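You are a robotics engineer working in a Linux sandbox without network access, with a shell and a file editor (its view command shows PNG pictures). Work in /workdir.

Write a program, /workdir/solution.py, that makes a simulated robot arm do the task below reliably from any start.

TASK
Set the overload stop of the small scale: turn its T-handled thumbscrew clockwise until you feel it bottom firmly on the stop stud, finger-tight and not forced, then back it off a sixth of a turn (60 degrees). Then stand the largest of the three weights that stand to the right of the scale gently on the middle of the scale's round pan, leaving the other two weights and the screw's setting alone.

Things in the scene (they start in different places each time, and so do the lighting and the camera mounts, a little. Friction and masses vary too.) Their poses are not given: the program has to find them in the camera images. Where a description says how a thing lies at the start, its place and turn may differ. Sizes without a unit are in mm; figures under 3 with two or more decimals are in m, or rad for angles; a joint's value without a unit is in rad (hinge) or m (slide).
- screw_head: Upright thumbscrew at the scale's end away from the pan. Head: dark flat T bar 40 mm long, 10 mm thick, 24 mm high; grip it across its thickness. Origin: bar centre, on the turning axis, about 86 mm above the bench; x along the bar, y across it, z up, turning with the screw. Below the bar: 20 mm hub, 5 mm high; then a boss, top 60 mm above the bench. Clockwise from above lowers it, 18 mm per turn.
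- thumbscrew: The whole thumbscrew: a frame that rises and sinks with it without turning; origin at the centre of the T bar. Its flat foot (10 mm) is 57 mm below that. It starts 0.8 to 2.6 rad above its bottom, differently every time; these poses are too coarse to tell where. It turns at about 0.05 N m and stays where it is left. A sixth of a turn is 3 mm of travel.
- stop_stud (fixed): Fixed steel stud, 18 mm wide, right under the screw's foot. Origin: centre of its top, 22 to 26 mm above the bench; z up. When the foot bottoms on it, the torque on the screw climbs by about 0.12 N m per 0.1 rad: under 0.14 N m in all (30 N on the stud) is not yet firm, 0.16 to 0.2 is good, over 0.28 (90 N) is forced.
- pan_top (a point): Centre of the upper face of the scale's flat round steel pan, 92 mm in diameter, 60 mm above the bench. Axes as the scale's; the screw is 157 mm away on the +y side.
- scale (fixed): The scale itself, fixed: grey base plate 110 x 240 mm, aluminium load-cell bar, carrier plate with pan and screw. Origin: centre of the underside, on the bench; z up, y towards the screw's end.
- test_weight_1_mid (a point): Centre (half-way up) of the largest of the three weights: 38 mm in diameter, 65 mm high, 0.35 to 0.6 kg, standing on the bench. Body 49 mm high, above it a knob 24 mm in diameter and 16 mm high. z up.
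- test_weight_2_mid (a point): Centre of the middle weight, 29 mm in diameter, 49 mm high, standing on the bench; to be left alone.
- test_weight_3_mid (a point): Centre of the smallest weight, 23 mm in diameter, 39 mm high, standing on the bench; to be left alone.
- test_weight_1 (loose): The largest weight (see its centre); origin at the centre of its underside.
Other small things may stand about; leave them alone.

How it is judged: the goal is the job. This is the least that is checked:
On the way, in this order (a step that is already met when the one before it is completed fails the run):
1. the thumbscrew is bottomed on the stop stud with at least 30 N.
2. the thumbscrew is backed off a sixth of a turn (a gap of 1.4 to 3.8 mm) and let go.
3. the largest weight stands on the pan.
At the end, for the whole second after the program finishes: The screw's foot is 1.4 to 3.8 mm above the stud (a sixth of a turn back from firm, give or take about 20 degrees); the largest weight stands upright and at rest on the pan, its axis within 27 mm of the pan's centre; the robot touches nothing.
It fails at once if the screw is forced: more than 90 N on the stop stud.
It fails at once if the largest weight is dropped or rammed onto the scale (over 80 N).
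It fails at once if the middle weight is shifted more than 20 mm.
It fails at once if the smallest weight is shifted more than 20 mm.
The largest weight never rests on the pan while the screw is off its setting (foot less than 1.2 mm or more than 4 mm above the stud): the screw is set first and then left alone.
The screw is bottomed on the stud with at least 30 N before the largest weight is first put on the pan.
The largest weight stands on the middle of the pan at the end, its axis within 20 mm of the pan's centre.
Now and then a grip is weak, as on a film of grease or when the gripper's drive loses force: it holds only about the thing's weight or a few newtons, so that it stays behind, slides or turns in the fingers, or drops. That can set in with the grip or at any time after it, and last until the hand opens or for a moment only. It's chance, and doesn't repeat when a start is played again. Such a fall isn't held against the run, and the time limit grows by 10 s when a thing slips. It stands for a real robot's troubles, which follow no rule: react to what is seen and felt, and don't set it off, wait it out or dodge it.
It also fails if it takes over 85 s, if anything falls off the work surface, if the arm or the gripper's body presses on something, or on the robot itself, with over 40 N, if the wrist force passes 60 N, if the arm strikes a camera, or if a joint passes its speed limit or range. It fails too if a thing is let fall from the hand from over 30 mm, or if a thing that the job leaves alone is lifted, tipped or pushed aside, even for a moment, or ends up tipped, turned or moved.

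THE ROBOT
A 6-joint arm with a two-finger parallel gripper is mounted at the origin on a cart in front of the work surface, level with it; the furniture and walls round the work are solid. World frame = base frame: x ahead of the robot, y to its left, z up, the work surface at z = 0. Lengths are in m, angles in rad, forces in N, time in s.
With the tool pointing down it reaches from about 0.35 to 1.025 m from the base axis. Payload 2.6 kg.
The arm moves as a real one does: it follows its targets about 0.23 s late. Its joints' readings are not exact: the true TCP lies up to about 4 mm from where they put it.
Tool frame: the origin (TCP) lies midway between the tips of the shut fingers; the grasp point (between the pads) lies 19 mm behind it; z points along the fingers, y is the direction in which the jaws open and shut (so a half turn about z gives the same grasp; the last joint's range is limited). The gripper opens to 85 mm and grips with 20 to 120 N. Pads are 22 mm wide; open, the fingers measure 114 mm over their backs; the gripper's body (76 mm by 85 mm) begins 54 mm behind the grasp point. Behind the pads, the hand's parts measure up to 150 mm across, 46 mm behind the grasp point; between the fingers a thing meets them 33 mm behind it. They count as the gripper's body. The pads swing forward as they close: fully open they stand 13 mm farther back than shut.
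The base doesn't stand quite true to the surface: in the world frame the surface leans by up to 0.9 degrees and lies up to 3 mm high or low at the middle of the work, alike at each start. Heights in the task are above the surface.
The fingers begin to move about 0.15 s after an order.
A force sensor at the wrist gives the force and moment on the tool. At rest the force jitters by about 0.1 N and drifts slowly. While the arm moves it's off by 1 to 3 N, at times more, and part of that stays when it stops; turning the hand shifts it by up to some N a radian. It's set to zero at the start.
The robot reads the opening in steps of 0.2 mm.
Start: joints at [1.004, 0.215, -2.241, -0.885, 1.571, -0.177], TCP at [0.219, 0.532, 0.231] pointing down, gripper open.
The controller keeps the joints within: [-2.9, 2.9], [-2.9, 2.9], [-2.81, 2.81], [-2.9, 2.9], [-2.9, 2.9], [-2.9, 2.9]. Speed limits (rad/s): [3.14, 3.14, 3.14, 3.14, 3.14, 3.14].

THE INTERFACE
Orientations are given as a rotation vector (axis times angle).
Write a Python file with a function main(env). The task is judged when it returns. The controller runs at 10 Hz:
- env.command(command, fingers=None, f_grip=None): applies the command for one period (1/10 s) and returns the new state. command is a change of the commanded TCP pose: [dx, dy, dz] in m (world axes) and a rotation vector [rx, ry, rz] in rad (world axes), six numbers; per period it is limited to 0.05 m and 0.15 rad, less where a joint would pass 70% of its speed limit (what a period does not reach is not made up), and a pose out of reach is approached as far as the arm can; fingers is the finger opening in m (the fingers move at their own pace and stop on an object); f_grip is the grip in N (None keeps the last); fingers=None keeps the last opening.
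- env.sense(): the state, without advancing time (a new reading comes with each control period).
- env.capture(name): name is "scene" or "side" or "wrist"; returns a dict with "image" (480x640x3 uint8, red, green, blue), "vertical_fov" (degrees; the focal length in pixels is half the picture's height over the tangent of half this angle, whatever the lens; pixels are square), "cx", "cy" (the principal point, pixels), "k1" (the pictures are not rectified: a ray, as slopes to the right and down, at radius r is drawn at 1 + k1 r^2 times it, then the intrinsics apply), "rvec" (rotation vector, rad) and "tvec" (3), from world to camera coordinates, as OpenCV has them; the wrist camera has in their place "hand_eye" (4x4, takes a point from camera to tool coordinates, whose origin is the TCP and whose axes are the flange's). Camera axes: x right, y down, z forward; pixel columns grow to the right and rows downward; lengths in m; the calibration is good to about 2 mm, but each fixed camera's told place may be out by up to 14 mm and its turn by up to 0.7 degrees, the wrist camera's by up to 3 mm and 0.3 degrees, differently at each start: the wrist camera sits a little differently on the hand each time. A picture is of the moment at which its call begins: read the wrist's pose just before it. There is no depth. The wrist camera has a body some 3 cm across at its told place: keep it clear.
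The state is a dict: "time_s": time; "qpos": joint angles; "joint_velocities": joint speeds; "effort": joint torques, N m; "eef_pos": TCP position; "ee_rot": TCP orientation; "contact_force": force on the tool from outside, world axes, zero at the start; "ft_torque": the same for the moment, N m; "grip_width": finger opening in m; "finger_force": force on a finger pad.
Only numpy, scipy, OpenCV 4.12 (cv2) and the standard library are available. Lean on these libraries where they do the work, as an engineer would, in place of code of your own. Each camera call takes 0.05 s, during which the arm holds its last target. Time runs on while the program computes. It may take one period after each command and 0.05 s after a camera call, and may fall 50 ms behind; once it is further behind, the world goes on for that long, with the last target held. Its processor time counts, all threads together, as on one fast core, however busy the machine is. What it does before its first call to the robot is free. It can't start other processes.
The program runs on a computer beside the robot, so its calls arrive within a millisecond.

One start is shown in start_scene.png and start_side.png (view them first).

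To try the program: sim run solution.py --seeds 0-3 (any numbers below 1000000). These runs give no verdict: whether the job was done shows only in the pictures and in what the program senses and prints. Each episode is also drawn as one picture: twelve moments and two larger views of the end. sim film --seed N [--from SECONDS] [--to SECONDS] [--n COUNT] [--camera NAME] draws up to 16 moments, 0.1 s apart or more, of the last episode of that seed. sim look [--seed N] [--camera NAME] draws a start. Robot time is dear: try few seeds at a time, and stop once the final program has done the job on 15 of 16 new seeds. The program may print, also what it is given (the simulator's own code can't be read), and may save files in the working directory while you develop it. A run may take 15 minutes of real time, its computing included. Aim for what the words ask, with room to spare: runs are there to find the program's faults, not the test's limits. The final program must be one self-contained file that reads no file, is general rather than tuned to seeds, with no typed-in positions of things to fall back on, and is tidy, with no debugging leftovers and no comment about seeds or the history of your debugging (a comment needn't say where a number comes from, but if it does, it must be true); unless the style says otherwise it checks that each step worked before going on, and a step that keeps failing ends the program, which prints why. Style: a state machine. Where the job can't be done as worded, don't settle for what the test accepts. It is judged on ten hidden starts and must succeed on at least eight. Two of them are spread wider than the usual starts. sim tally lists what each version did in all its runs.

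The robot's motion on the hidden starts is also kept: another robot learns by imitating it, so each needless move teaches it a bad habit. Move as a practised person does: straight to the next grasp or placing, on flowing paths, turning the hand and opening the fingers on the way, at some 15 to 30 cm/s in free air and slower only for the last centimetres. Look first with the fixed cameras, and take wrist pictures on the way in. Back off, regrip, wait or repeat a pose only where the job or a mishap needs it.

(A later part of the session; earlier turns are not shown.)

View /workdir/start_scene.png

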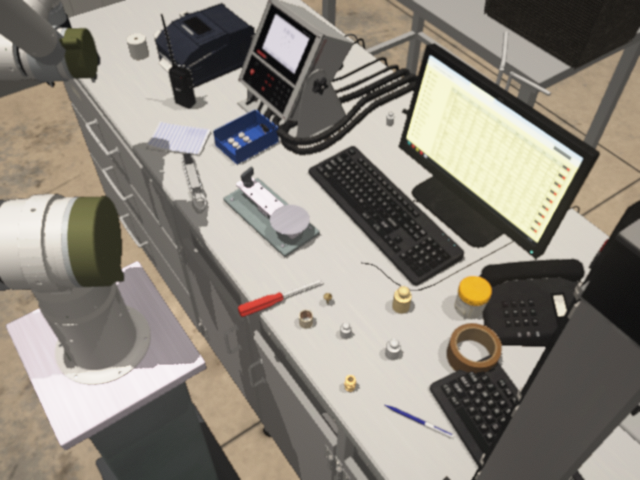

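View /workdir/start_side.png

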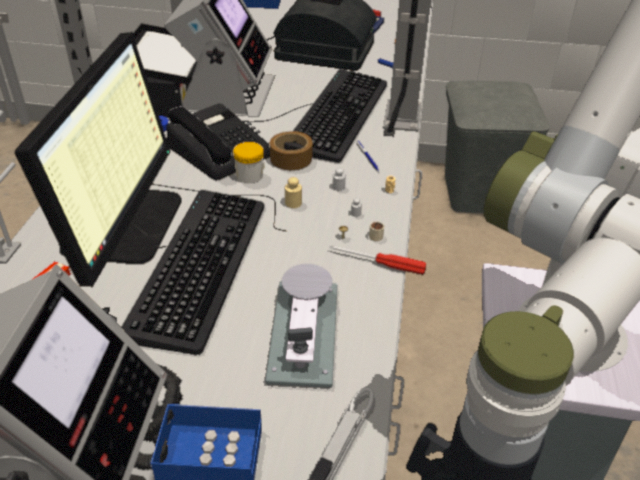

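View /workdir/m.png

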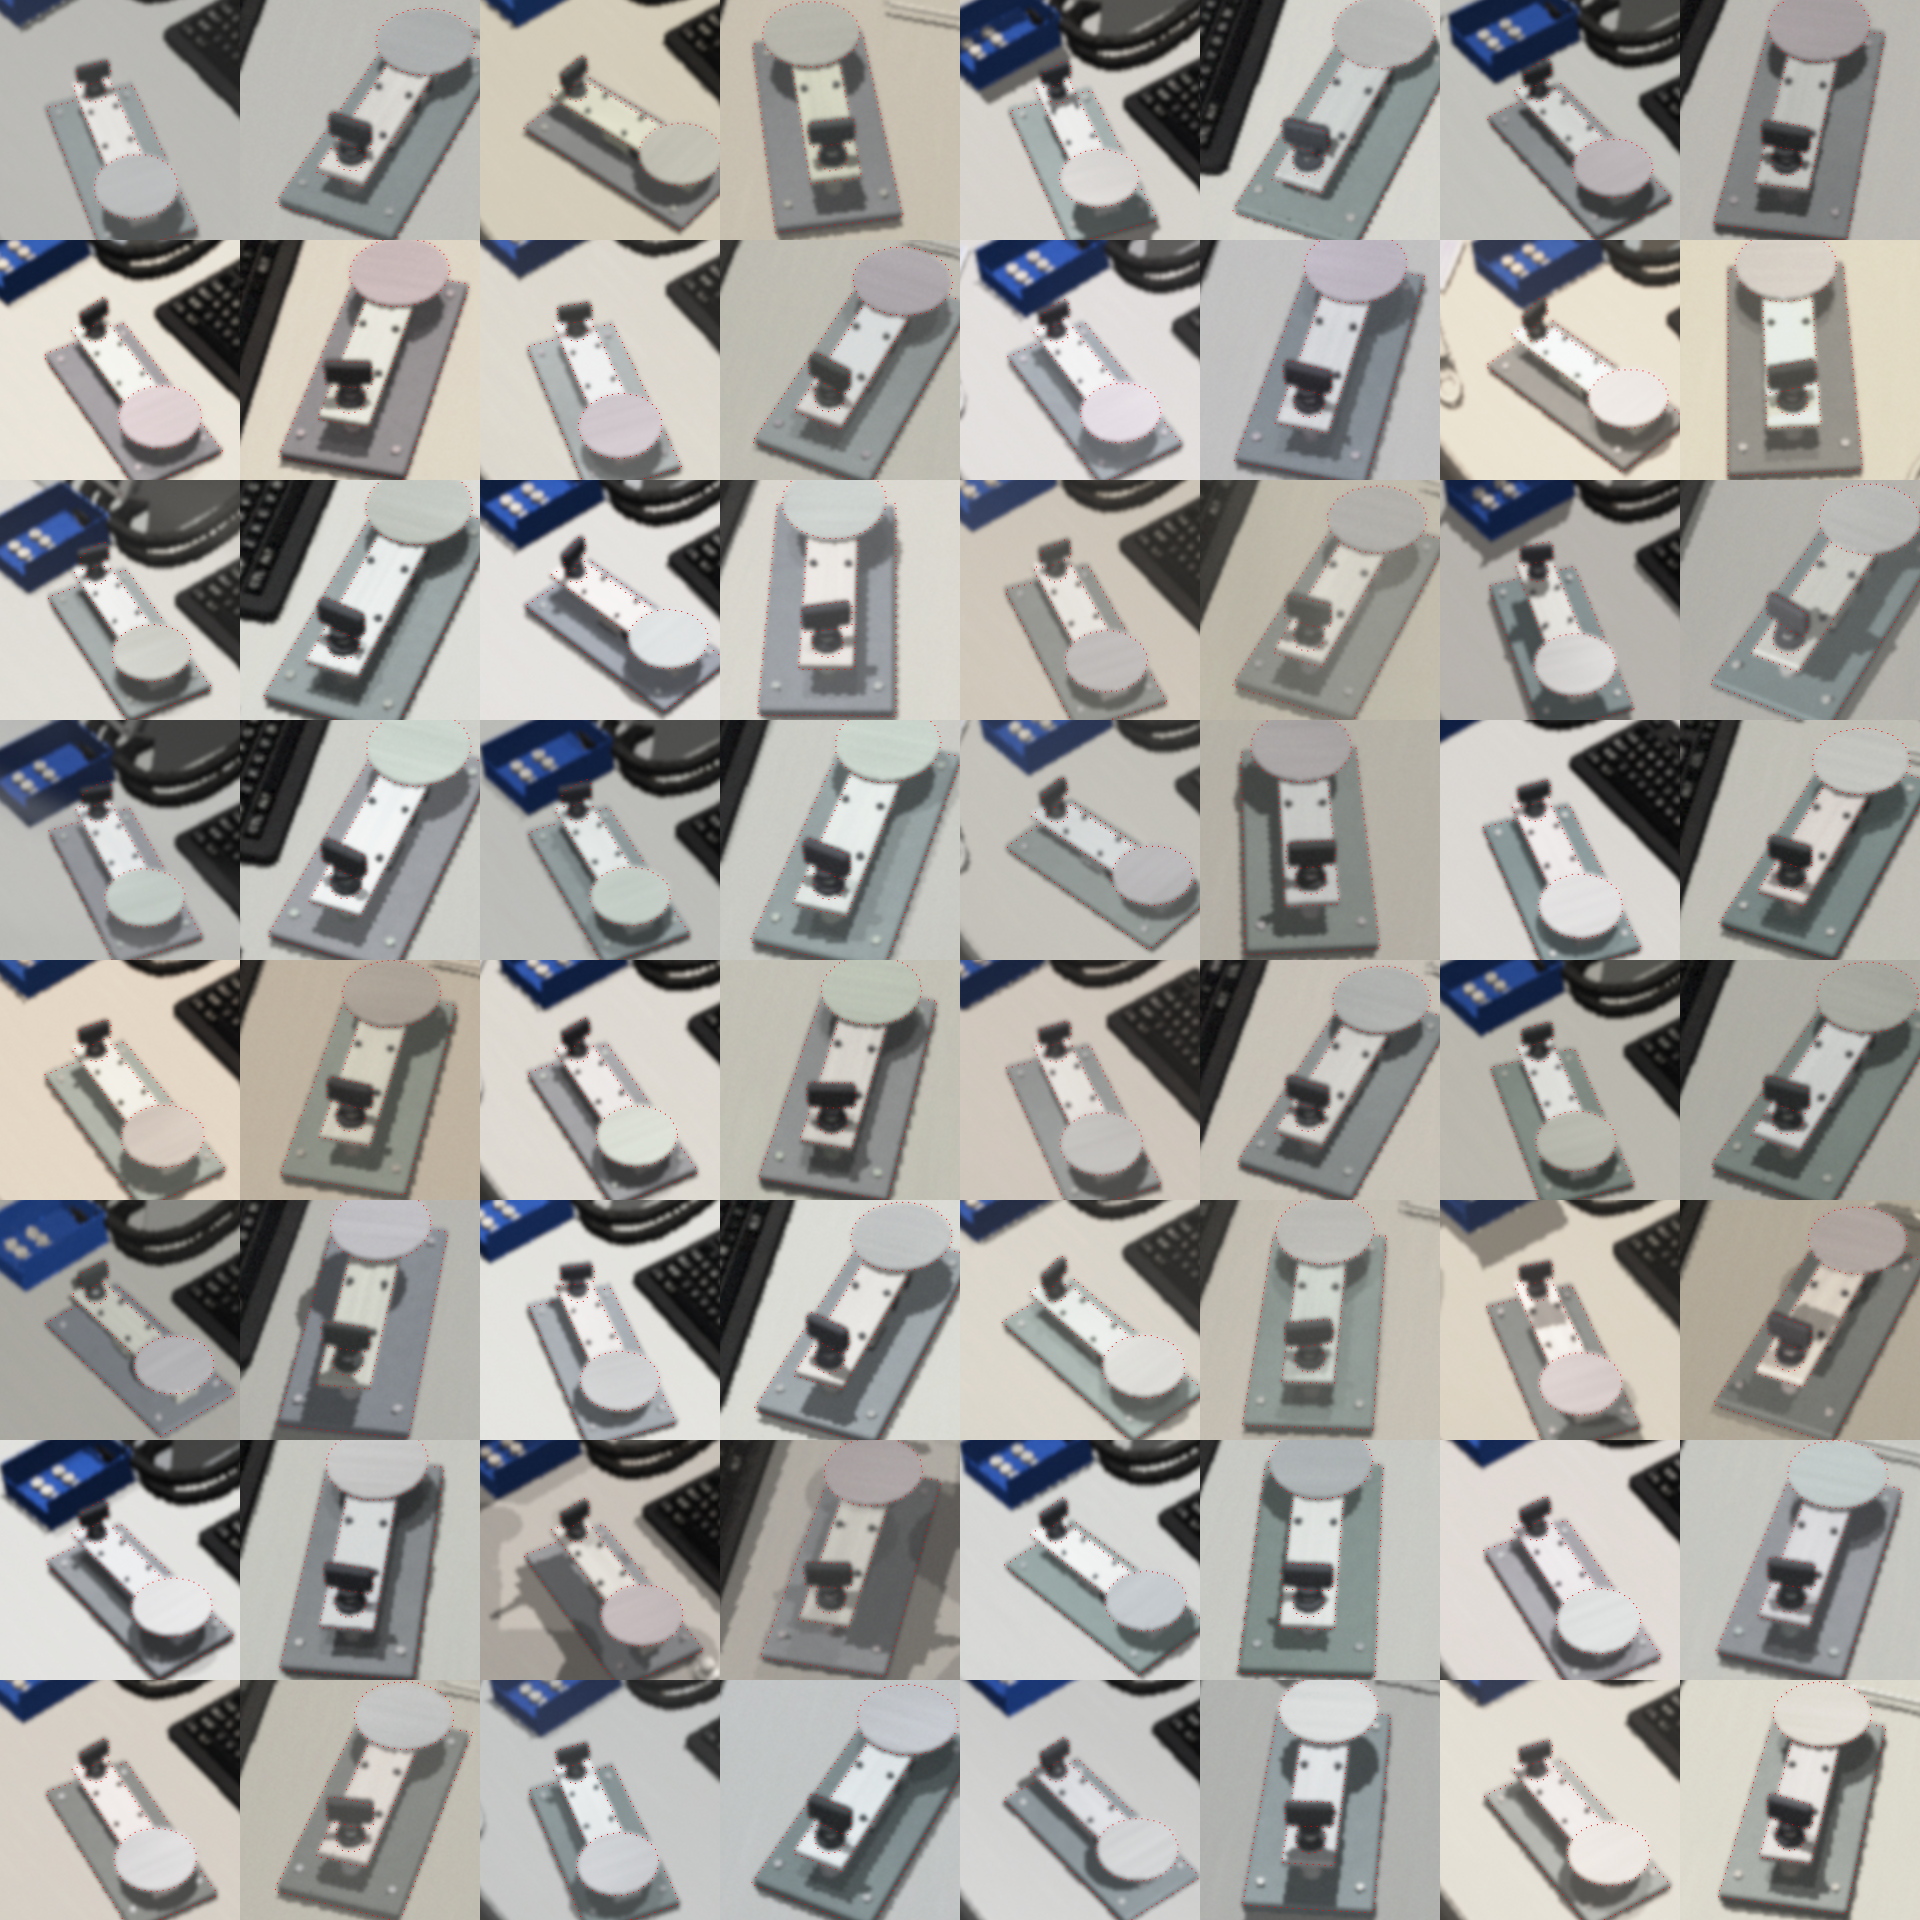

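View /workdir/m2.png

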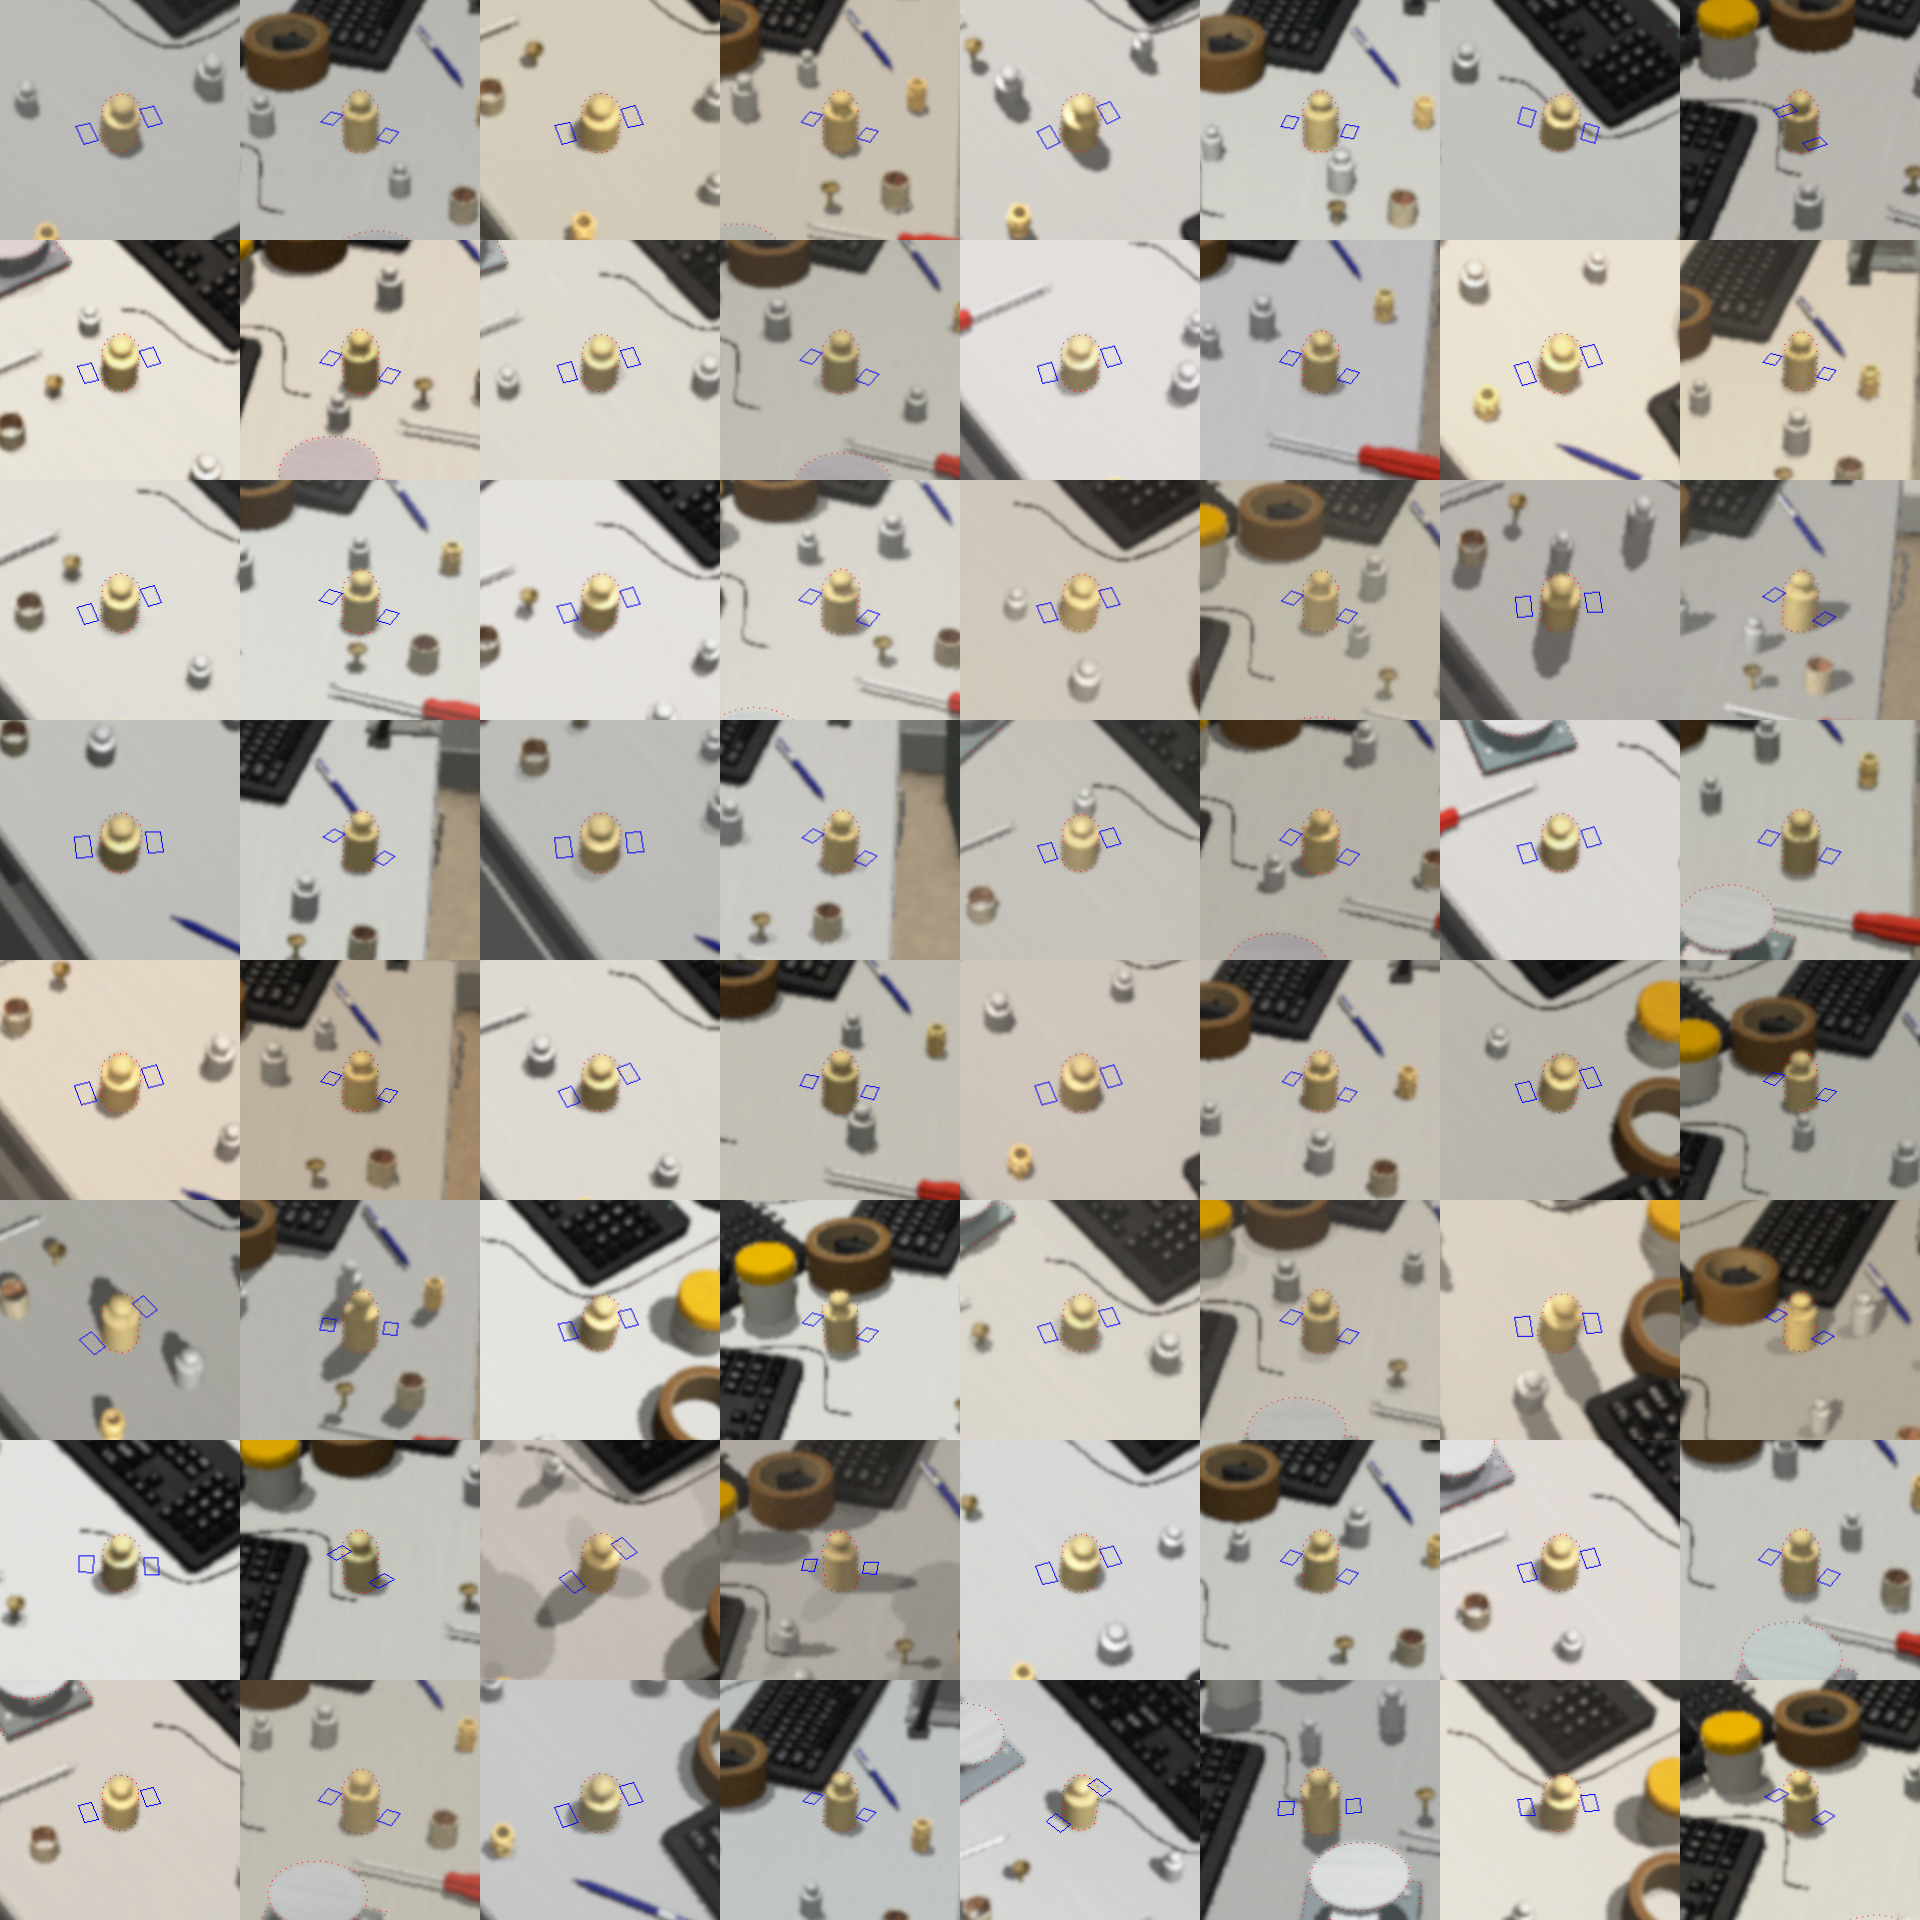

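```bash
cd /workdir; sed -i 's/slack = 5/slack = 7/' part_vision.py
cat > part_arm.py <<'E'


# ---------------------------------------------------------------- the arm

PERIOD, LAG = 0.1, 0.23
CRUISE, CREEP, ACCELERATION, TURN_RATE = 0.27, 0.04, 0.7, 1.05
WRIST_RANGE = 2.87


def pointing_down(yaw):
    return Rotation.from_euler("xz", [np.pi, yaw])


def smoothstep(u):
    u = np.clip(u, 0, 1)
    return u * u * (3 - 2 * u)


class Path:
    """A timed path through waypoints with rounded corners; the hand turns between the first and
    the last corner."""

    def __init__(self, waypoints, yaws, speed=CRUISE, rounding=0.06):
        w = np.array(waypoints)
        points, u = [w[:1]], np.linspace(0, 1, 12)[:, None]
        for before, corner, after in zip(w, w[1:], w[2:]):
            enter, leave = (corner + limit((end - corner) / 2, rounding) for end in (before, after))
            points.append((1 - u) ** 2 * enter + 2 * u * (1 - u) * corner + u ** 2 * leave)
        points = np.vstack(points + [w[-1:]])
        run = np.r_[0, np.cumsum(np.linalg.norm(np.diff(points, axis=0), axis=1) + 1e-7)]
        s = np.linspace(0, run[-1], 200)
        self.points = np.column_stack([np.interp(s, run, axis) for axis in points.T])
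        start = np.linalg.norm(w[1] - w[0]) / 2 if len(w) > 3 else 0.0
        stop = run[-1] - (np.linalg.norm(w[-1] - w[-2]) * 0.6 if len(w) > 2 else 0.0)
        share = np.clip((s - start) / (stop - start), 0, 1)
        self.yaws = yaws[0] + (yaws[1] - yaws[0]) * (share + smoothstep(share)) / 2
        middle, turn = (s[1:] + s[:-1]) / 2, np.abs(np.diff(self.yaws))
        pace = np.minimum(np.sqrt(2 * ACCELERATION * middle), np.sqrt(ACCELERATION * (run[-1] - middle) / 2))
        self.times = np.r_[0, np.cumsum(np.maximum(np.diff(s) / np.minimum(pace, speed), turn / TURN_RATE))]
        self.duration = self.times[-1]

    def at(self, t):
        return np.array([np.interp(t, self.times, axis) for axis in self.points.T]), np.interp(t, self.times, self.yaws)


class Arm:
    """The robot with its hand pointing down. Keeps the commanded pose and the force sensor's zero."""

    def __init__(self, env):
        self.env, self.state = env, env.sense()
        self.opening, self.grip = None, None
        self.target, self.attitude = self.position.copy(), Rotation.from_rotvec(self.state["ee_rot"])
        self.target_yaw = self.start_yaw = self.heading(self.attitude)
        self.recent = deque([self.state], maxlen=30)
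        self.hand_eye = None
        self.bias, self.zero = 0j, np.zeros(3)

    @staticmethod
    def heading(attitude):
        x_axis = attitude.apply([1, 0, 0])
        return np.arctan2(x_axis[1], x_axis[0])

    @property
    def position(self):
        return np.array(self.state["eef_pos"])

    @property
    def yaw(self):
        return self.yaw_in(self.state)

    def yaw_in(self, state):
        return self.target_yaw + wrap(self.heading(Rotation.from_rotvec(state["ee_rot"])) - self.target_yaw)

    @property
    def width(self):
        return self.state["grip_width"]

    def wrist_angle(self, position, yaw):
        """The last joint's angle with the hand at that place and yaw, near enough."""
        swing = np.arctan2(position[1], position[0]) - np.arctan2(self.position[1], self.position[0])
        return self.state["qpos"][5] + swing - (yaw - self.yaw)

    def step(self, target=None, yaw=None):
        """One control period towards a pose."""
        move = np.zeros(3) if target is None else limit(target - self.target, 0.04)
        self.target = self.target + move
        if yaw is not None:
            self.target_yaw += np.clip(yaw - self.target_yaw, -0.125, 0.125)
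        attitude = pointing_down(self.target_yaw)
        turn, self.attitude = (attitude * self.attitude.inv()).as_rotvec(), attitude
        self.state = self.env.command(np.r_[move, turn], fingers=self.opening, f_grip=self.grip)
        self.recent.append(self.state)

    def hold(self, periods):
        for _ in range(periods):
            self.step()

    def follow(self, path, correction=lambda: np.zeros(4)):
        """Runs along a path, easing in a correction (x, y, z, yaw) that may change on the way.
        Yields the time left after each period."""
        t, shift, clock = 0.0, np.zeros(4), self.env.sense()["time_s"] - PERIOD
        while True:
            now = self.env.sense()["time_s"]
            t, clock = t + np.clip(now - clock, PERIOD, 1.4 * PERIOD), now
            shift += (correction() - shift) * (0.5 if t < path.duration else 1.0)
            point, yaw = path.at(t)
            self.step(point + shift[:3], yaw + shift[3])
            yield path.duration - t
            if t >= path.duration and np.allclose(np.r_[self.target, self.target_yaw], np.r_[point, yaw] + shift):
                return

    def fixed_views(self):
        return [View(self.env.capture(name)) for name in ("scene", "side")]

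    def snapshot(self):
        """Takes a wrist picture; gives a function that makes its view, so the work can be put off."""
        state = self.env.sense()
        shot, hand = self.env.capture("wrist"), pose(state["eef_pos"], state["ee_rot"])
        return lambda: View(shot, hand @ self.hand_eye, hand, state["grip_width"])

    def mean(self, key, count):
        return np.mean([s[key] for s in list(self.recent)[-count:]], 0)

    def drift(self, yaw):
        """The sensor's offset turns with the hand, so it shows as a force that depends on the yaw."""
        force = self.bias * (np.exp(1j * yaw) - np.exp(1j * self.start_yaw))
        return np.array([force.real, force.imag, 0.0])

    def learn_drift(self, count):
        fx, fy, _ = self.mean("contact_force", count)
        chord = np.exp(1j * self.yaw) - np.exp(1j * self.start_yaw)
        self.bias = complex(fx, fy) * chord.conjugate() / (abs(chord) ** 2 + 0.05)

    def tare(self, count):
        self.zero = self.mean("contact_force", count) - self.drift(self.yaw)

    def force(self, count=1):
        return self.mean("contact_force", count) - self.drift(self.yaw) - self.zero
E
cat > part_job.py <<'E'

def main(env):
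    arm=Arm(env)
    views=arm.fixed_views()
    arm.hand_eye=calibrate_wrist_camera(env.capture("wrist"),arm.width)
    sc=find_scale(views); print(sc)
    goal=sc[:3]+up(0.081)
    yaw=sc[4]
    if arm.wrist_angle(goal,yaw)>0.42: yaw+=np.pi
    arm.opening=0.036
    path=Path([arm.target,goal+up(0.09),goal],(arm.target_yaw,yaw))
    est=sc.copy();V=[];pend=None;k=0
    for left in arm.follow(path,lambda:np.r_[est[:3]-sc[:3],est[4]-sc[4]]):
        if pend:
            t=time.process_time()
            v=pend();pend=None
            if not V:
                est=slide_to_match(SCALE,est,v,40);est[4]=best_bar_yaw(est,[v])
            V.append(v)
            est,q=fit(SCALE,est,V[-3:],(.01,.01,.005,.1,.3))
            print('%.1f'%left,arm.position.round(3),est.round(4),q.round(2),round(time.process_time()-t,3))
        elif left>0.25 and np.linalg.norm(arm.position-goal)<0.17: pend=arm.snapshot()
    arm.hold(3);arm.opening=0;arm.grip=40;arm.hold(2);arm.learn_drift(4);arm.tare(4);tz0=arm.mean('ft_torque',5)[2]
    print('bias',arm.bias,'err',arm.position-goal-(est-sc)[:3])
    y0=arm.yaw
    def turn(d):
        f=arm.force()
        arm.step(arm.target+up(d*LEAD)+limit(f*3e-5,0.0006),arm.target_yaw+d)
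        s=arm.state
        print('%.1f cmd %.3f a %.3f q6 %.3f'%(s['time_s'],y0-arm.target_yaw,y0-arm.yaw,s['qpos'][5]),((arm.target-est[:3])*1000).round(1),((arm.position-est[:3])*1000).round(1),f.round(1),s['ft_torque'][:2].round(2),'tz %.3f w %.1f ff %.1f'%(s['ft_torque'][2]-tz0,s['grip_width']*1000,s['finger_force']))
        return s['ft_torque'][2]-tz0
    for i in range(8): turn(0)
    T=[]
    for i in range(120):
        T.append(turn(-0.025))
        if len(T)>15 and T[-1]-np.mean(T[-14:-3])>0.05: break
        if arm.state['qpos'][5]>2.8: break
    for i in range(10): turn(0)
    for i in range(21): turn(0.05)
    for i in range(6): turn(0)
    arm.opening=0.036
    for i in range(8): turn(0)
E
cat > dev_tail.py <<'E'

import time,pickle
np.set_printoptions(suppress=True,linewidth=200)
_main=main
class _Env:
    def __init__(s,e): s.e=e;s.log=[];s.pics=[]
    def sense(s): return s.e.sense()
    def command(s,c,fingers=None,f_grip=None):
        r=s.e.command(c,fingers=fingers,f_grip=f_grip);s.log.append((np.array(c),fingers,f_grip,r));return r
    def capture(s,n):
        st=s.e.sense();r=s.e.capture(n);s.pics.append((n,st,r));return r
def main(env):
    e=_Env(env)
    try: _main(e)
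    finally:
        f=f'/workdir/data/run_{time.time_ns()}.pkl';print(f)
        pickle.dump((e.log,e.pics),open(f,'wb'))
E
cat part_vision.py part_arm.py part_job.py dev_tail.py > dev.py; sim run dev.py --seeds 0
```

```text
seed 0: ran (13.2 s, 0.15 s of it while the program computed)
  peaks (forces smoothed over 0.04 s; joint_speed as a share of its limit): {'wrist_N': 28.36, 'joint_speed': 0.18}
  printed:
    [ 0.4838384   0.11578005  0.00001367 -0.29832945 -0.32814978]
    1.1 [0.439 0.186 0.184] [ 0.4869  0.1045  0.0008 -0.2763 -0.303 ] [0.93 1.   0.87 0.97 1.  ] 0.037
    0.8 [0.467 0.143 0.173] [ 0.4866  0.1042  0.0008 -0.2759 -0.291 ] [0.78 1.   0.7  0.94 0.98] 0.025
    0.6 [0.483 0.115 0.148] [ 0.4864  0.104   0.0008 -0.2754 -0.2919] [0.38 0.79 0.63 0.86 0.94] 0.03
    0.3 [0.49  0.107 0.121] [ 0.4863  0.1036  0.0011 -0.2754 -0.2749] [0.35 0.68 0.66 0.85 0.84] 0.035
    bias (7.833209755323705+1.5079690578272031j) err [0.0008639  0.00105414 0.00157709]
    4.0 cmd -0.000 a -0.000 q6 0.282 [ 0. -0. 81.] [ 0.8  1.1 82.4] [ 0.2 -0.2 -0.1] [-0.31 -0.19] tz 0.003 w 15.2 ff 0.2
    4.1 cmd -0.000 a 0.001 q6 0.283 [-0.  0. 81.] [ 0.3 -1.2 82.5] [-0.3  0.5  0.2] [-1.75  1.04] tz -0.067 w 8.9 ff 43.8
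    4.2 cmd -0.000 a 0.001 q6 0.282 [-0.2 -0.2 81.3] [ 0.3 -1.2 82.5] [-6.6 -7.1 10.9] [-1.55  1.07] tz -0.056 w 8.9 ff 43.4
    4.3 cmd -0.000 a 0.001 q6 0.282 [-0.4 -0.4 81.6] [ 0.3 -1.2 82.5] [-6.4 -6.2  7.9] [-1.52  1.16] tz -0.064 w 8.9 ff 43.4
    4.4 cmd -0.000 a 0.001 q6 0.282 [-0.6 -0.6 81.8] [ 0.3 -1.3 82.5] [-6.8 -6.   8.7] [-1.28  0.8 ] tz -0.056 w 8.9 ff 43.5
    4.5 cmd -0.000 a 0.001 q6 0.282 [-0.8 -0.7 82.1] [ 0.3 -1.3 82.5] [-5.3 -4.8  8.2] [-1.07  0.52] tz -0.079 w 8.9 ff 43.3
    4.6 cmd -0.000 a 0.001 q6 0.282 [-0.9 -0.8 82.3] [ 0.3 -1.3 82.5] [-3.5 -3.9  7.5] [-0.93  0.25] tz -0.057 w 8.9 ff 43.2
    4.7 cmd -0.000 a 0.001 q6 0.281 [-0.9 -0.9 82.5] [ 0.3 -1.3 82.6] [-2.2 -3.1  7. ] [-0.79  0.  ] tz -0.076 w 8.9 ff 43.2
    4.8 cmd 0.025 a 0.001 q6 0.281 [-1.  -1.  82.6] [ 0.3 -1.3 82.5] [-1.3 -2.5  6.6] [-0.7  -0.18] tz -0.056 w 8.9 ff 43.1
    4.9 cmd 0.050 a 0.005 q6 0.285 [-1.  -1.1 82.7] [ 0.3 -1.3 82.5] [-0.2 -2.   6. ] [-0.63 -0.28] tz 0.049 w 8.9 ff 43.1
    5.0 cmd 0.075 a 0.022 q6 0.302 [-1.  -1.1 82.9] [ 0.2 -1.3 82.5] [ 0.5 -2.   6. ] [-0.63 -0.42] tz 0.060 w 8.9 ff 43.0
    5.1 cmd 0.100 a 0.045 q6 0.325 [-0.9 -1.2 82.9] [ 0.2 -1.4 82.5] [ 1.1 -2.   4.9] [-0.6  -0.87] tz 0.047 w 8.9 ff 42.5
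    5.2 cmd 0.125 a 0.069 q6 0.349 [-0.9 -1.2 82.9] [ 0.1 -1.4 82.5] [ 2.5 -1.7  1.1] [-0.55 -2.24] tz 0.089 w 8.9 ff 40.7
    5.3 cmd 0.150 a 0.093 q6 0.373 [-0.6 -1.3 82.5] [-0.  -1.5 82.4] [  9.5  -2.3 -11.7] [-0.52 -2.63] tz 0.109 w 8.9 ff 40.4
    5.4 cmd 0.175 a 0.118 q6 0.398 [-0.2 -1.3 82. ] [-0.  -1.5 82.4] [ 12.1  -1.5 -14.3] [-0.54 -2.72] tz 0.101 w 8.9 ff 40.3
    5.5 cmd 0.200 a 0.143 q6 0.422 [ 0.2 -1.4 81.4] [-0.  -1.6 82.3] [ 11.8  -0.7 -15.6] [-0.55 -2.81] tz 0.102 w 8.9 ff 40.1
    5.6 cmd 0.225 a 0.168 q6 0.447 [ 0.5 -1.4 80.9] [-0.1 -1.6 82.3] [ 12.2  -1.7 -16.1] [-0.55 -2.92] tz 0.109 w 8.9 ff 40.0
    5.7 cmd 0.250 a 0.193 q6 0.472 [ 0.9 -1.5 80.3] [-0.1 -1.7 82.2] [ 12.9  -1.3 -17. ] [-0.58 -3.03] tz 0.110 w 8.9 ff 39.8
    5.8 cmd 0.275 a 0.218 q6 0.497 [ 1.2 -1.5 79.8] [-0.1 -1.7 82.1] [ 13.6  -1.7 -18.2] [-0.57 -3.05] tz 0.113 w 8.9 ff 39.8
    5.9 cmd 0.300 a 0.243 q6 0.522 [ 1.6 -1.5 79.2] [-0.1 -1.7 82. ] [ 14.1  -1.4 -18.7] [-0.66 -2.23] tz 0.073 w 8.9 ff 41.1
    6.0 cmd 0.325 a 0.268 q6 0.547 [ 1.9 -1.6 78.9] [-0.  -1.8 81.8] [10.  -2.6 -8.4] [-0.77 -1.36] tz 0.048 w 8.9 ff 42.4
    6.1 cmd 0.350 a 0.293 q6 0.573 [ 2.1 -1.7 78.9] [ 0.  -1.8 81.6] [ 6.3 -1.8  1.5] [-0.93  0.42] tz 0.026 w 8.9 ff 43.8
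    6.2 cmd 0.375 a 0.318 q6 0.597 [ 2.  -1.7 79.2] [ 0.1 -1.8 81.6] [-2.8 -2.3 11.6] [-1.03  1.28] tz -0.005 w 8.9 ff 44.6
    6.3 cmd 0.400 a 0.343 q6 0.622 [ 1.8 -1.8 79.6] [ 0.1 -1.9 81.5] [-7.2 -3.5 17.4] [-1.08  1.35] tz 0.012 w 8.9 ff 44.6
    6.4 cmd 0.425 a 0.368 q6 0.647 [ 1.5 -2.  80. ] [ 0.  -1.9 81.4] [-8.2 -4.1 16.8] [-1.11  1.26] tz 0.005 w 8.9 ff 44.5
    6.5 cmd 0.450 a 0.393 q6 0.672 [ 1.3 -2.1 80.4] [-0.  -1.9 81.4] [-7.2 -3.9 15.3] [-1.16  1.18] tz 0.006 w 8.9 ff 44.4
    6.6 cmd 0.475 a 0.418 q6 0.697 [ 1.1 -2.2 80.8] [-0.1 -2.  81.3] [-7.4 -4.1 14.4] [-1.1   1.13] tz 0.001 w 8.9 ff 44.4
    6.7 cmd 0.500 a 0.443 q6 0.722 [ 0.9 -2.3 81.1] [-0.1 -2.  81.2] [-6.7 -3.9 13.5] [-0.99  1.09] tz 0.000 w 8.9 ff 44.2
    6.8 cmd 0.525 a 0.467 q6 0.746 [ 0.7 -2.4 81.4] [-0.1 -2.1 81.2] [-5.4 -2.9 13.1] [-0.96  1.06] tz 0.002 w 8.9 ff 44.0
    6.9 cmd 0.550 a 0.492 q6 0.771 [ 0.5 -2.5 81.7] [-0.2 -2.1 81.1] [-6.5 -2.9 11.6] [-0.9   0.94] tz 0.013 w 8.9 ff 43.8
    7.0 cmd 0.575 a 0.517 q6 0.796 [ 0.4 -2.6 82. ] [-0.3 -2.2 81.1] [-5.9 -2.5 11.3] [-0.81  0.16] tz 0.021 w 8.9 ff 43.0
    7.1 cmd 0.600 a 0.543 q6 0.822 [ 0.3 -2.6 82. ] [-0.4 -2.2 81.1] [-1.9 -2.   4. ] [-0.7  -0.84] tz 0.033 w 8.9 ff 42.1
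    7.2 cmd 0.625 a 0.569 q6 0.847 [ 0.4 -2.7 81.9] [-0.5 -2.2 81.1] [ 3.2 -1.2 -1.9] [-0.72 -2.09] tz 0.055 w 8.9 ff 40.8
    7.3 cmd 0.650 a 0.594 q6 0.872 [ 0.7 -2.7 81.5] [-0.6 -2.2 81. ] [  9.   -1.4 -11.7] [-0.68 -2.48] tz 0.060 w 8.9 ff 40.4
    7.4 cmd 0.675 a 0.619 q6 0.897 [ 1.  -2.8 81. ] [-0.7 -2.3 80.9] [ 11.2  -1.5 -14.9] [-0.68 -2.53] tz 0.072 w 8.9 ff 40.3
    7.5 cmd 0.675 a 0.643 q6 0.921 [ 1.3 -2.8 80.5] [-0.7 -2.3 80.9] [ 11.3  -1.2 -14.8] [-0.66 -2.59] tz 0.072 w 8.9 ff 40.2
    7.6 cmd 0.675 a 0.658 q6 0.936 [ 1.7 -2.8 80. ] [-0.7 -2.4 80.8] [ 11.7  -1.2 -16.2] [-0.67 -2.18] tz 0.066 w 8.9 ff 40.1
    7.7 cmd 0.675 a 0.667 q6 0.944 [ 2.  -2.9 79.5] [-0.7 -2.4 80.8] [  9.9  -1.  -16.1] [-0.69 -1.7 ] tz 0.068 w 8.9 ff 40.2
    7.8 cmd 0.675 a 0.670 q6 0.948 [ 2.2 -2.9 79.1] [-0.6 -2.3 80.8] [  7.4  -1.1 -15.1] [-0.74 -1.24] tz 0.071 w 8.9 ff 40.3
    7.9 cmd 0.675 a 0.672 q6 0.950 [ 2.4 -2.9 78.7] [-0.5 -2.3 80.7] [  5.5  -1.  -14.1] [-0.8   0.13] tz 0.018 w 8.9 ff 41.6
    8.0 cmd 0.675 a 0.673 q6 0.951 [ 2.3 -3.  78.5] [-0.3 -2.3 80.6] [-1.4 -1.4 -4.4] [-0.96  2.84] tz -0.025 w 8.9 ff 44.3
    8.1 cmd 0.675 a 0.674 q6 0.952 [ 1.9 -3.  79. ] [-0.3 -2.3 80.5] [-14.6  -2.5  14.9] [-1.01  3.58] tz -0.012 w 8.9 ff 45.0
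    8.2 cmd 0.675 a 0.674 q6 0.952 [ 1.5 -3.1 79.4] [-0.3 -2.3 80.5] [-17.9  -2.5  20. ] [-1.03  3.69] tz -0.026 w 8.9 ff 45.1
    8.3 cmd 0.675 a 0.674 q6 0.952 [ 1.1 -3.2 79.8] [-0.3 -2.3 80.5] [-18.4  -2.8  19.9] [-1.02  3.68] tz -0.017 w 8.9 ff 45.1
    8.4 cmd 0.675 a 0.674 q6 0.952 [ 0.7 -3.2 80.3] [-0.3 -2.3 80.5] [-18.4  -2.7  19.9] [-1.04  3.68] tz -0.025 w 8.9 ff 45.1
    8.5 cmd 0.625 a 0.674 q6 0.952 [ 0.3 -3.3 80.9] [-0.2 -2.3 80.5] [-18.5  -2.9  19.9] [-1.02  3.69] tz -0.032 w 8.9 ff 45.1
    8.6 cmd 0.575 a 0.658 q6 0.936 [-0.1 -3.3 81.4] [-0.2 -2.3 80.5] [-18.3  -2.7  20. ] [-0.99  3.69] tz -0.163 w 8.9 ff 45.2
    8.7 cmd 0.525 a 0.624 q6 0.902 [-0.5 -3.4 82. ] [-0.2 -2.3 80.6] [-18.6  -3.2  20. ] [-0.94  3.65] tz -0.153 w 8.9 ff 45.2
    8.8 cmd 0.475 a 0.582 q6 0.860 [-0.9 -3.5 82.6] [-0.2 -2.2 80.8] [-18.8  -3.1  20.3] [-0.79  2.35] tz -0.122 w 8.9 ff 43.7
    8.9 cmd 0.425 a 0.536 q6 0.813 [-1.3 -3.5 83. ] [-0.3 -2.2 81.1] [-11.9  -1.7   9. ] [-0.6   0.85] tz -0.091 w 8.9 ff 42.2
    9.0 cmd 0.375 a 0.488 q6 0.765 [-1.4 -3.6 83.1] [-0.3 -2.1 81.3] [-5.2 -1.5 -1.7] [-0.47 -0.41] tz -0.081 w 8.9 ff 40.9
    9.1 cmd 0.325 a 0.439 q6 0.716 [-1.4 -3.6 83. ] [-0.3 -2.1 81.4] [ 0.7 -0.9 -9.6] [-0.33 -1.21] tz -0.088 w 8.9 ff 40.3
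    9.2 cmd 0.275 a 0.389 q6 0.666 [-1.3 -3.6 82.7] [-0.2 -2.  81.6] [  4.2   0.3 -15.2] [-0.22 -1.42] tz -0.066 w 8.9 ff 40.3
    9.3 cmd 0.225 a 0.339 q6 0.616 [-1.1 -3.6 82.3] [-0.1 -1.9 81.7] [  5.9   0.2 -15. ] [-0.17 -1.29] tz -0.072 w 8.9 ff 40.6
    9.4 cmd 0.175 a 0.289 q6 0.566 [-0.9 -3.6 82.1] [-0.1 -1.8 81.8] [  5.    0.9 -13. ] [-0.12 -1.06] tz -0.065 w 8.9 ff 40.9
    9.5 cmd 0.125 a 0.239 q6 0.516 [-0.8 -3.5 82. ] [-0.  -1.8 81.9] [ 3.1  1.2 -9.5] [-0.09 -0.84] tz -0.083 w 8.9 ff 41.3
    9.6 cmd 0.075 a 0.189 q6 0.466 [-0.8 -3.5 81.9] [ 0.1 -1.7 82.1] [ 2.5  1.5 -7.8] [-0.07 -0.59] tz -0.078 w 8.9 ff 41.6
    9.7 cmd 0.025 a 0.139 q6 0.416 [-0.7 -3.4 81.9] [ 0.1 -1.6 82.2] [ 2.5  0.9 -4. ] [-0.05 -0.34] tz -0.082 w 8.9 ff 42.0
    9.8 cmd -0.025 a 0.089 q6 0.366 [-0.7 -3.4 81.9] [ 0.2 -1.5 82.3] [ 0.6  1.6 -2.8] [-0.   -0.05] tz -0.090 w 8.9 ff 42.2
    9.9 cmd -0.075 a 0.039 q6 0.316 [-0.7 -3.3 82.1] [ 0.3 -1.4 82.5] [-1.2  1.9 -0.6] [0.03 0.24] tz -0.083 w 8.9 ff 42.5
    10.0 cmd -0.125 a -0.011 q6 0.266 [-0.8 -3.3 82.2] [ 0.3 -1.3 82.6] [-3.3  2.2  0.6] [0.05 0.56] tz -0.084 w 8.9 ff 42.8
    10.1 cmd -0.175 a -0.061 q6 0.216 [-0.9 -3.2 82.5] [ 0.4 -1.2 82.7] [-4.2  2.6  2.6] [0.1  0.86] tz -0.075 w 8.9 ff 43.1
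    10.2 cmd -0.225 a -0.111 q6 0.166 [-1.1 -3.1 82.8] [ 0.4 -1.1 82.8] [-5.   2.2  5.8] [0.09 1.21] tz -0.080 w 8.9 ff 43.5
    10.3 cmd -0.275 a -0.161 q6 0.116 [-1.3 -3.  83.2] [ 0.4 -1.  83. ] [-7.6  2.6  7.8] [0.16 0.97] tz -0.076 w 8.9 ff 43.8
    10.4 cmd -0.325 a -0.211 q6 0.066 [-1.5 -3.  83.6] [ 0.4 -0.9 83.1] [-6.   1.8 10.4] [0.21 0.94] tz -0.088 w 8.9 ff 44.0
    10.5 cmd -0.375 a -0.261 q6 0.016 [-1.7 -2.9 84.1] [ 0.3 -0.8 83.3] [-6.5  3.  11.8] [0.26 0.17] tz -0.069 w 8.9 ff 43.0
    10.6 cmd -0.375 a -0.308 q6 -0.032 [-1.8 -2.8 84.2] [ 0.3 -0.7 83.5] [-2.   2.6  5. ] [ 0.33 -0.6 ] tz -0.034 w 8.9 ff 41.9
    10.7 cmd -0.375 a -0.340 q6 -0.063 [-1.7 -2.7 84.2] [ 0.2 -0.7 83.6] [ 2.1  2.7 -2.7] [ 0.41 -1.41] tz -0.031 w 8.9 ff 41.0
    10.8 cmd -0.375 a -0.357 q6 -0.080 [-1.5 -2.7 83.9] [ 0.2 -0.6 83.7] [ 6.2  3.1 -8.7] [ 0.5 -2.3] tz 0.001 w 8.9 ff 40.0
    10.9 cmd -0.375 a -0.365 q6 -0.088 [-1.2 -2.5 83.4] [ 0.2 -0.6 83.8] [  9.3   3.5 -16.1] [ 0.54 -2.25] tz -0.002 w 8.9 ff 40.1
    11.0 cmd -0.375 a -0.368 q6 -0.092 [-0.9 -2.4 83. ] [ 0.2 -0.6 83.8] [  9.8   4.  -15.7] [ 0.55 -2.2 ] tz -0.011 w 8.9 ff 40.1
    11.1 cmd -0.375 a -0.370 q6 -0.093 [-0.6 -2.3 82.5] [ 0.2 -0.6 83.8] [  9.6   4.1 -15.9] [ 0.53 -2.18] tz 0.003 w 8.9 ff 40.1
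    11.2 cmd -0.375 a -0.370 q6 -0.094 [-0.4 -2.2 82. ] [ 0.2 -0.6 83.8] [  9.3   3.8 -15.6] [ 0.52 -2.18] tz -0.005 w 8.9 ff 40.1
    11.3 cmd -0.375 a -0.370 q6 -0.094 [-0.1 -2.1 81.5] [ 0.1 -1.2 84.3] [  9.3   4.1 -15.6] [-0.05 -0.13] tz 0.018 w 14.9 ff 0.0
    11.4 cmd -0.375 a -0.372 q6 -0.095 [-0.1 -2.  81.5] [ 0.1 -1.3 84.1] [-1.4  1.1  0.2] [-0.2  -0.13] tz 0.029 w 29.8 ff 0.0
    11.5 cmd -0.375 a -0.372 q6 -0.096 [-0.2 -2.  81.5] [ 0.5 -1.2 84.1] [-1.  -0.4 -0.5] [-0.21 -0.19] tz 0.026 w 35.9 ff 0.0
    11.6 cmd -0.375 a -0.373 q6 -0.097 [-0.2 -2.  81.5] [ 0.3 -1.2 83.3] [-0.2 -0.1 -0.5] [-0.2  -0.21] tz 0.031 w 36.1 ff 0.0
    11.7 cmd -0.375 a -0.373 q6 -0.097 [-0.2 -2.  81.5] [ 0.2 -1.2 82.9] [-0.1  0.2  0.4] [-0.2 -0.2] tz 0.030 w 36.1 ff 0.0
    11.8 cmd -0.375 a -0.374 q6 -0.097 [-0.2 -2.  81.5] [ 0.1 -1.2 82.7] [-0.   0.   0.3] [-0.2  -0.21] tz 0.030 w 36.1 ff 0.0
    11.9 cmd -0.375 a -0.374 q6 -0.097 [-0.2 -2.  81.6] [ 0.1 -1.2 82.6] [0.3 0.3 0.5] [-0.19 -0.21] tz 0.024 w 36.1 ff 0.0
    /workdir/data/run_1799217781290734855.pkl
seed 0 drawn, picture: /workdir/pics/film_34_0.png
1 run
```

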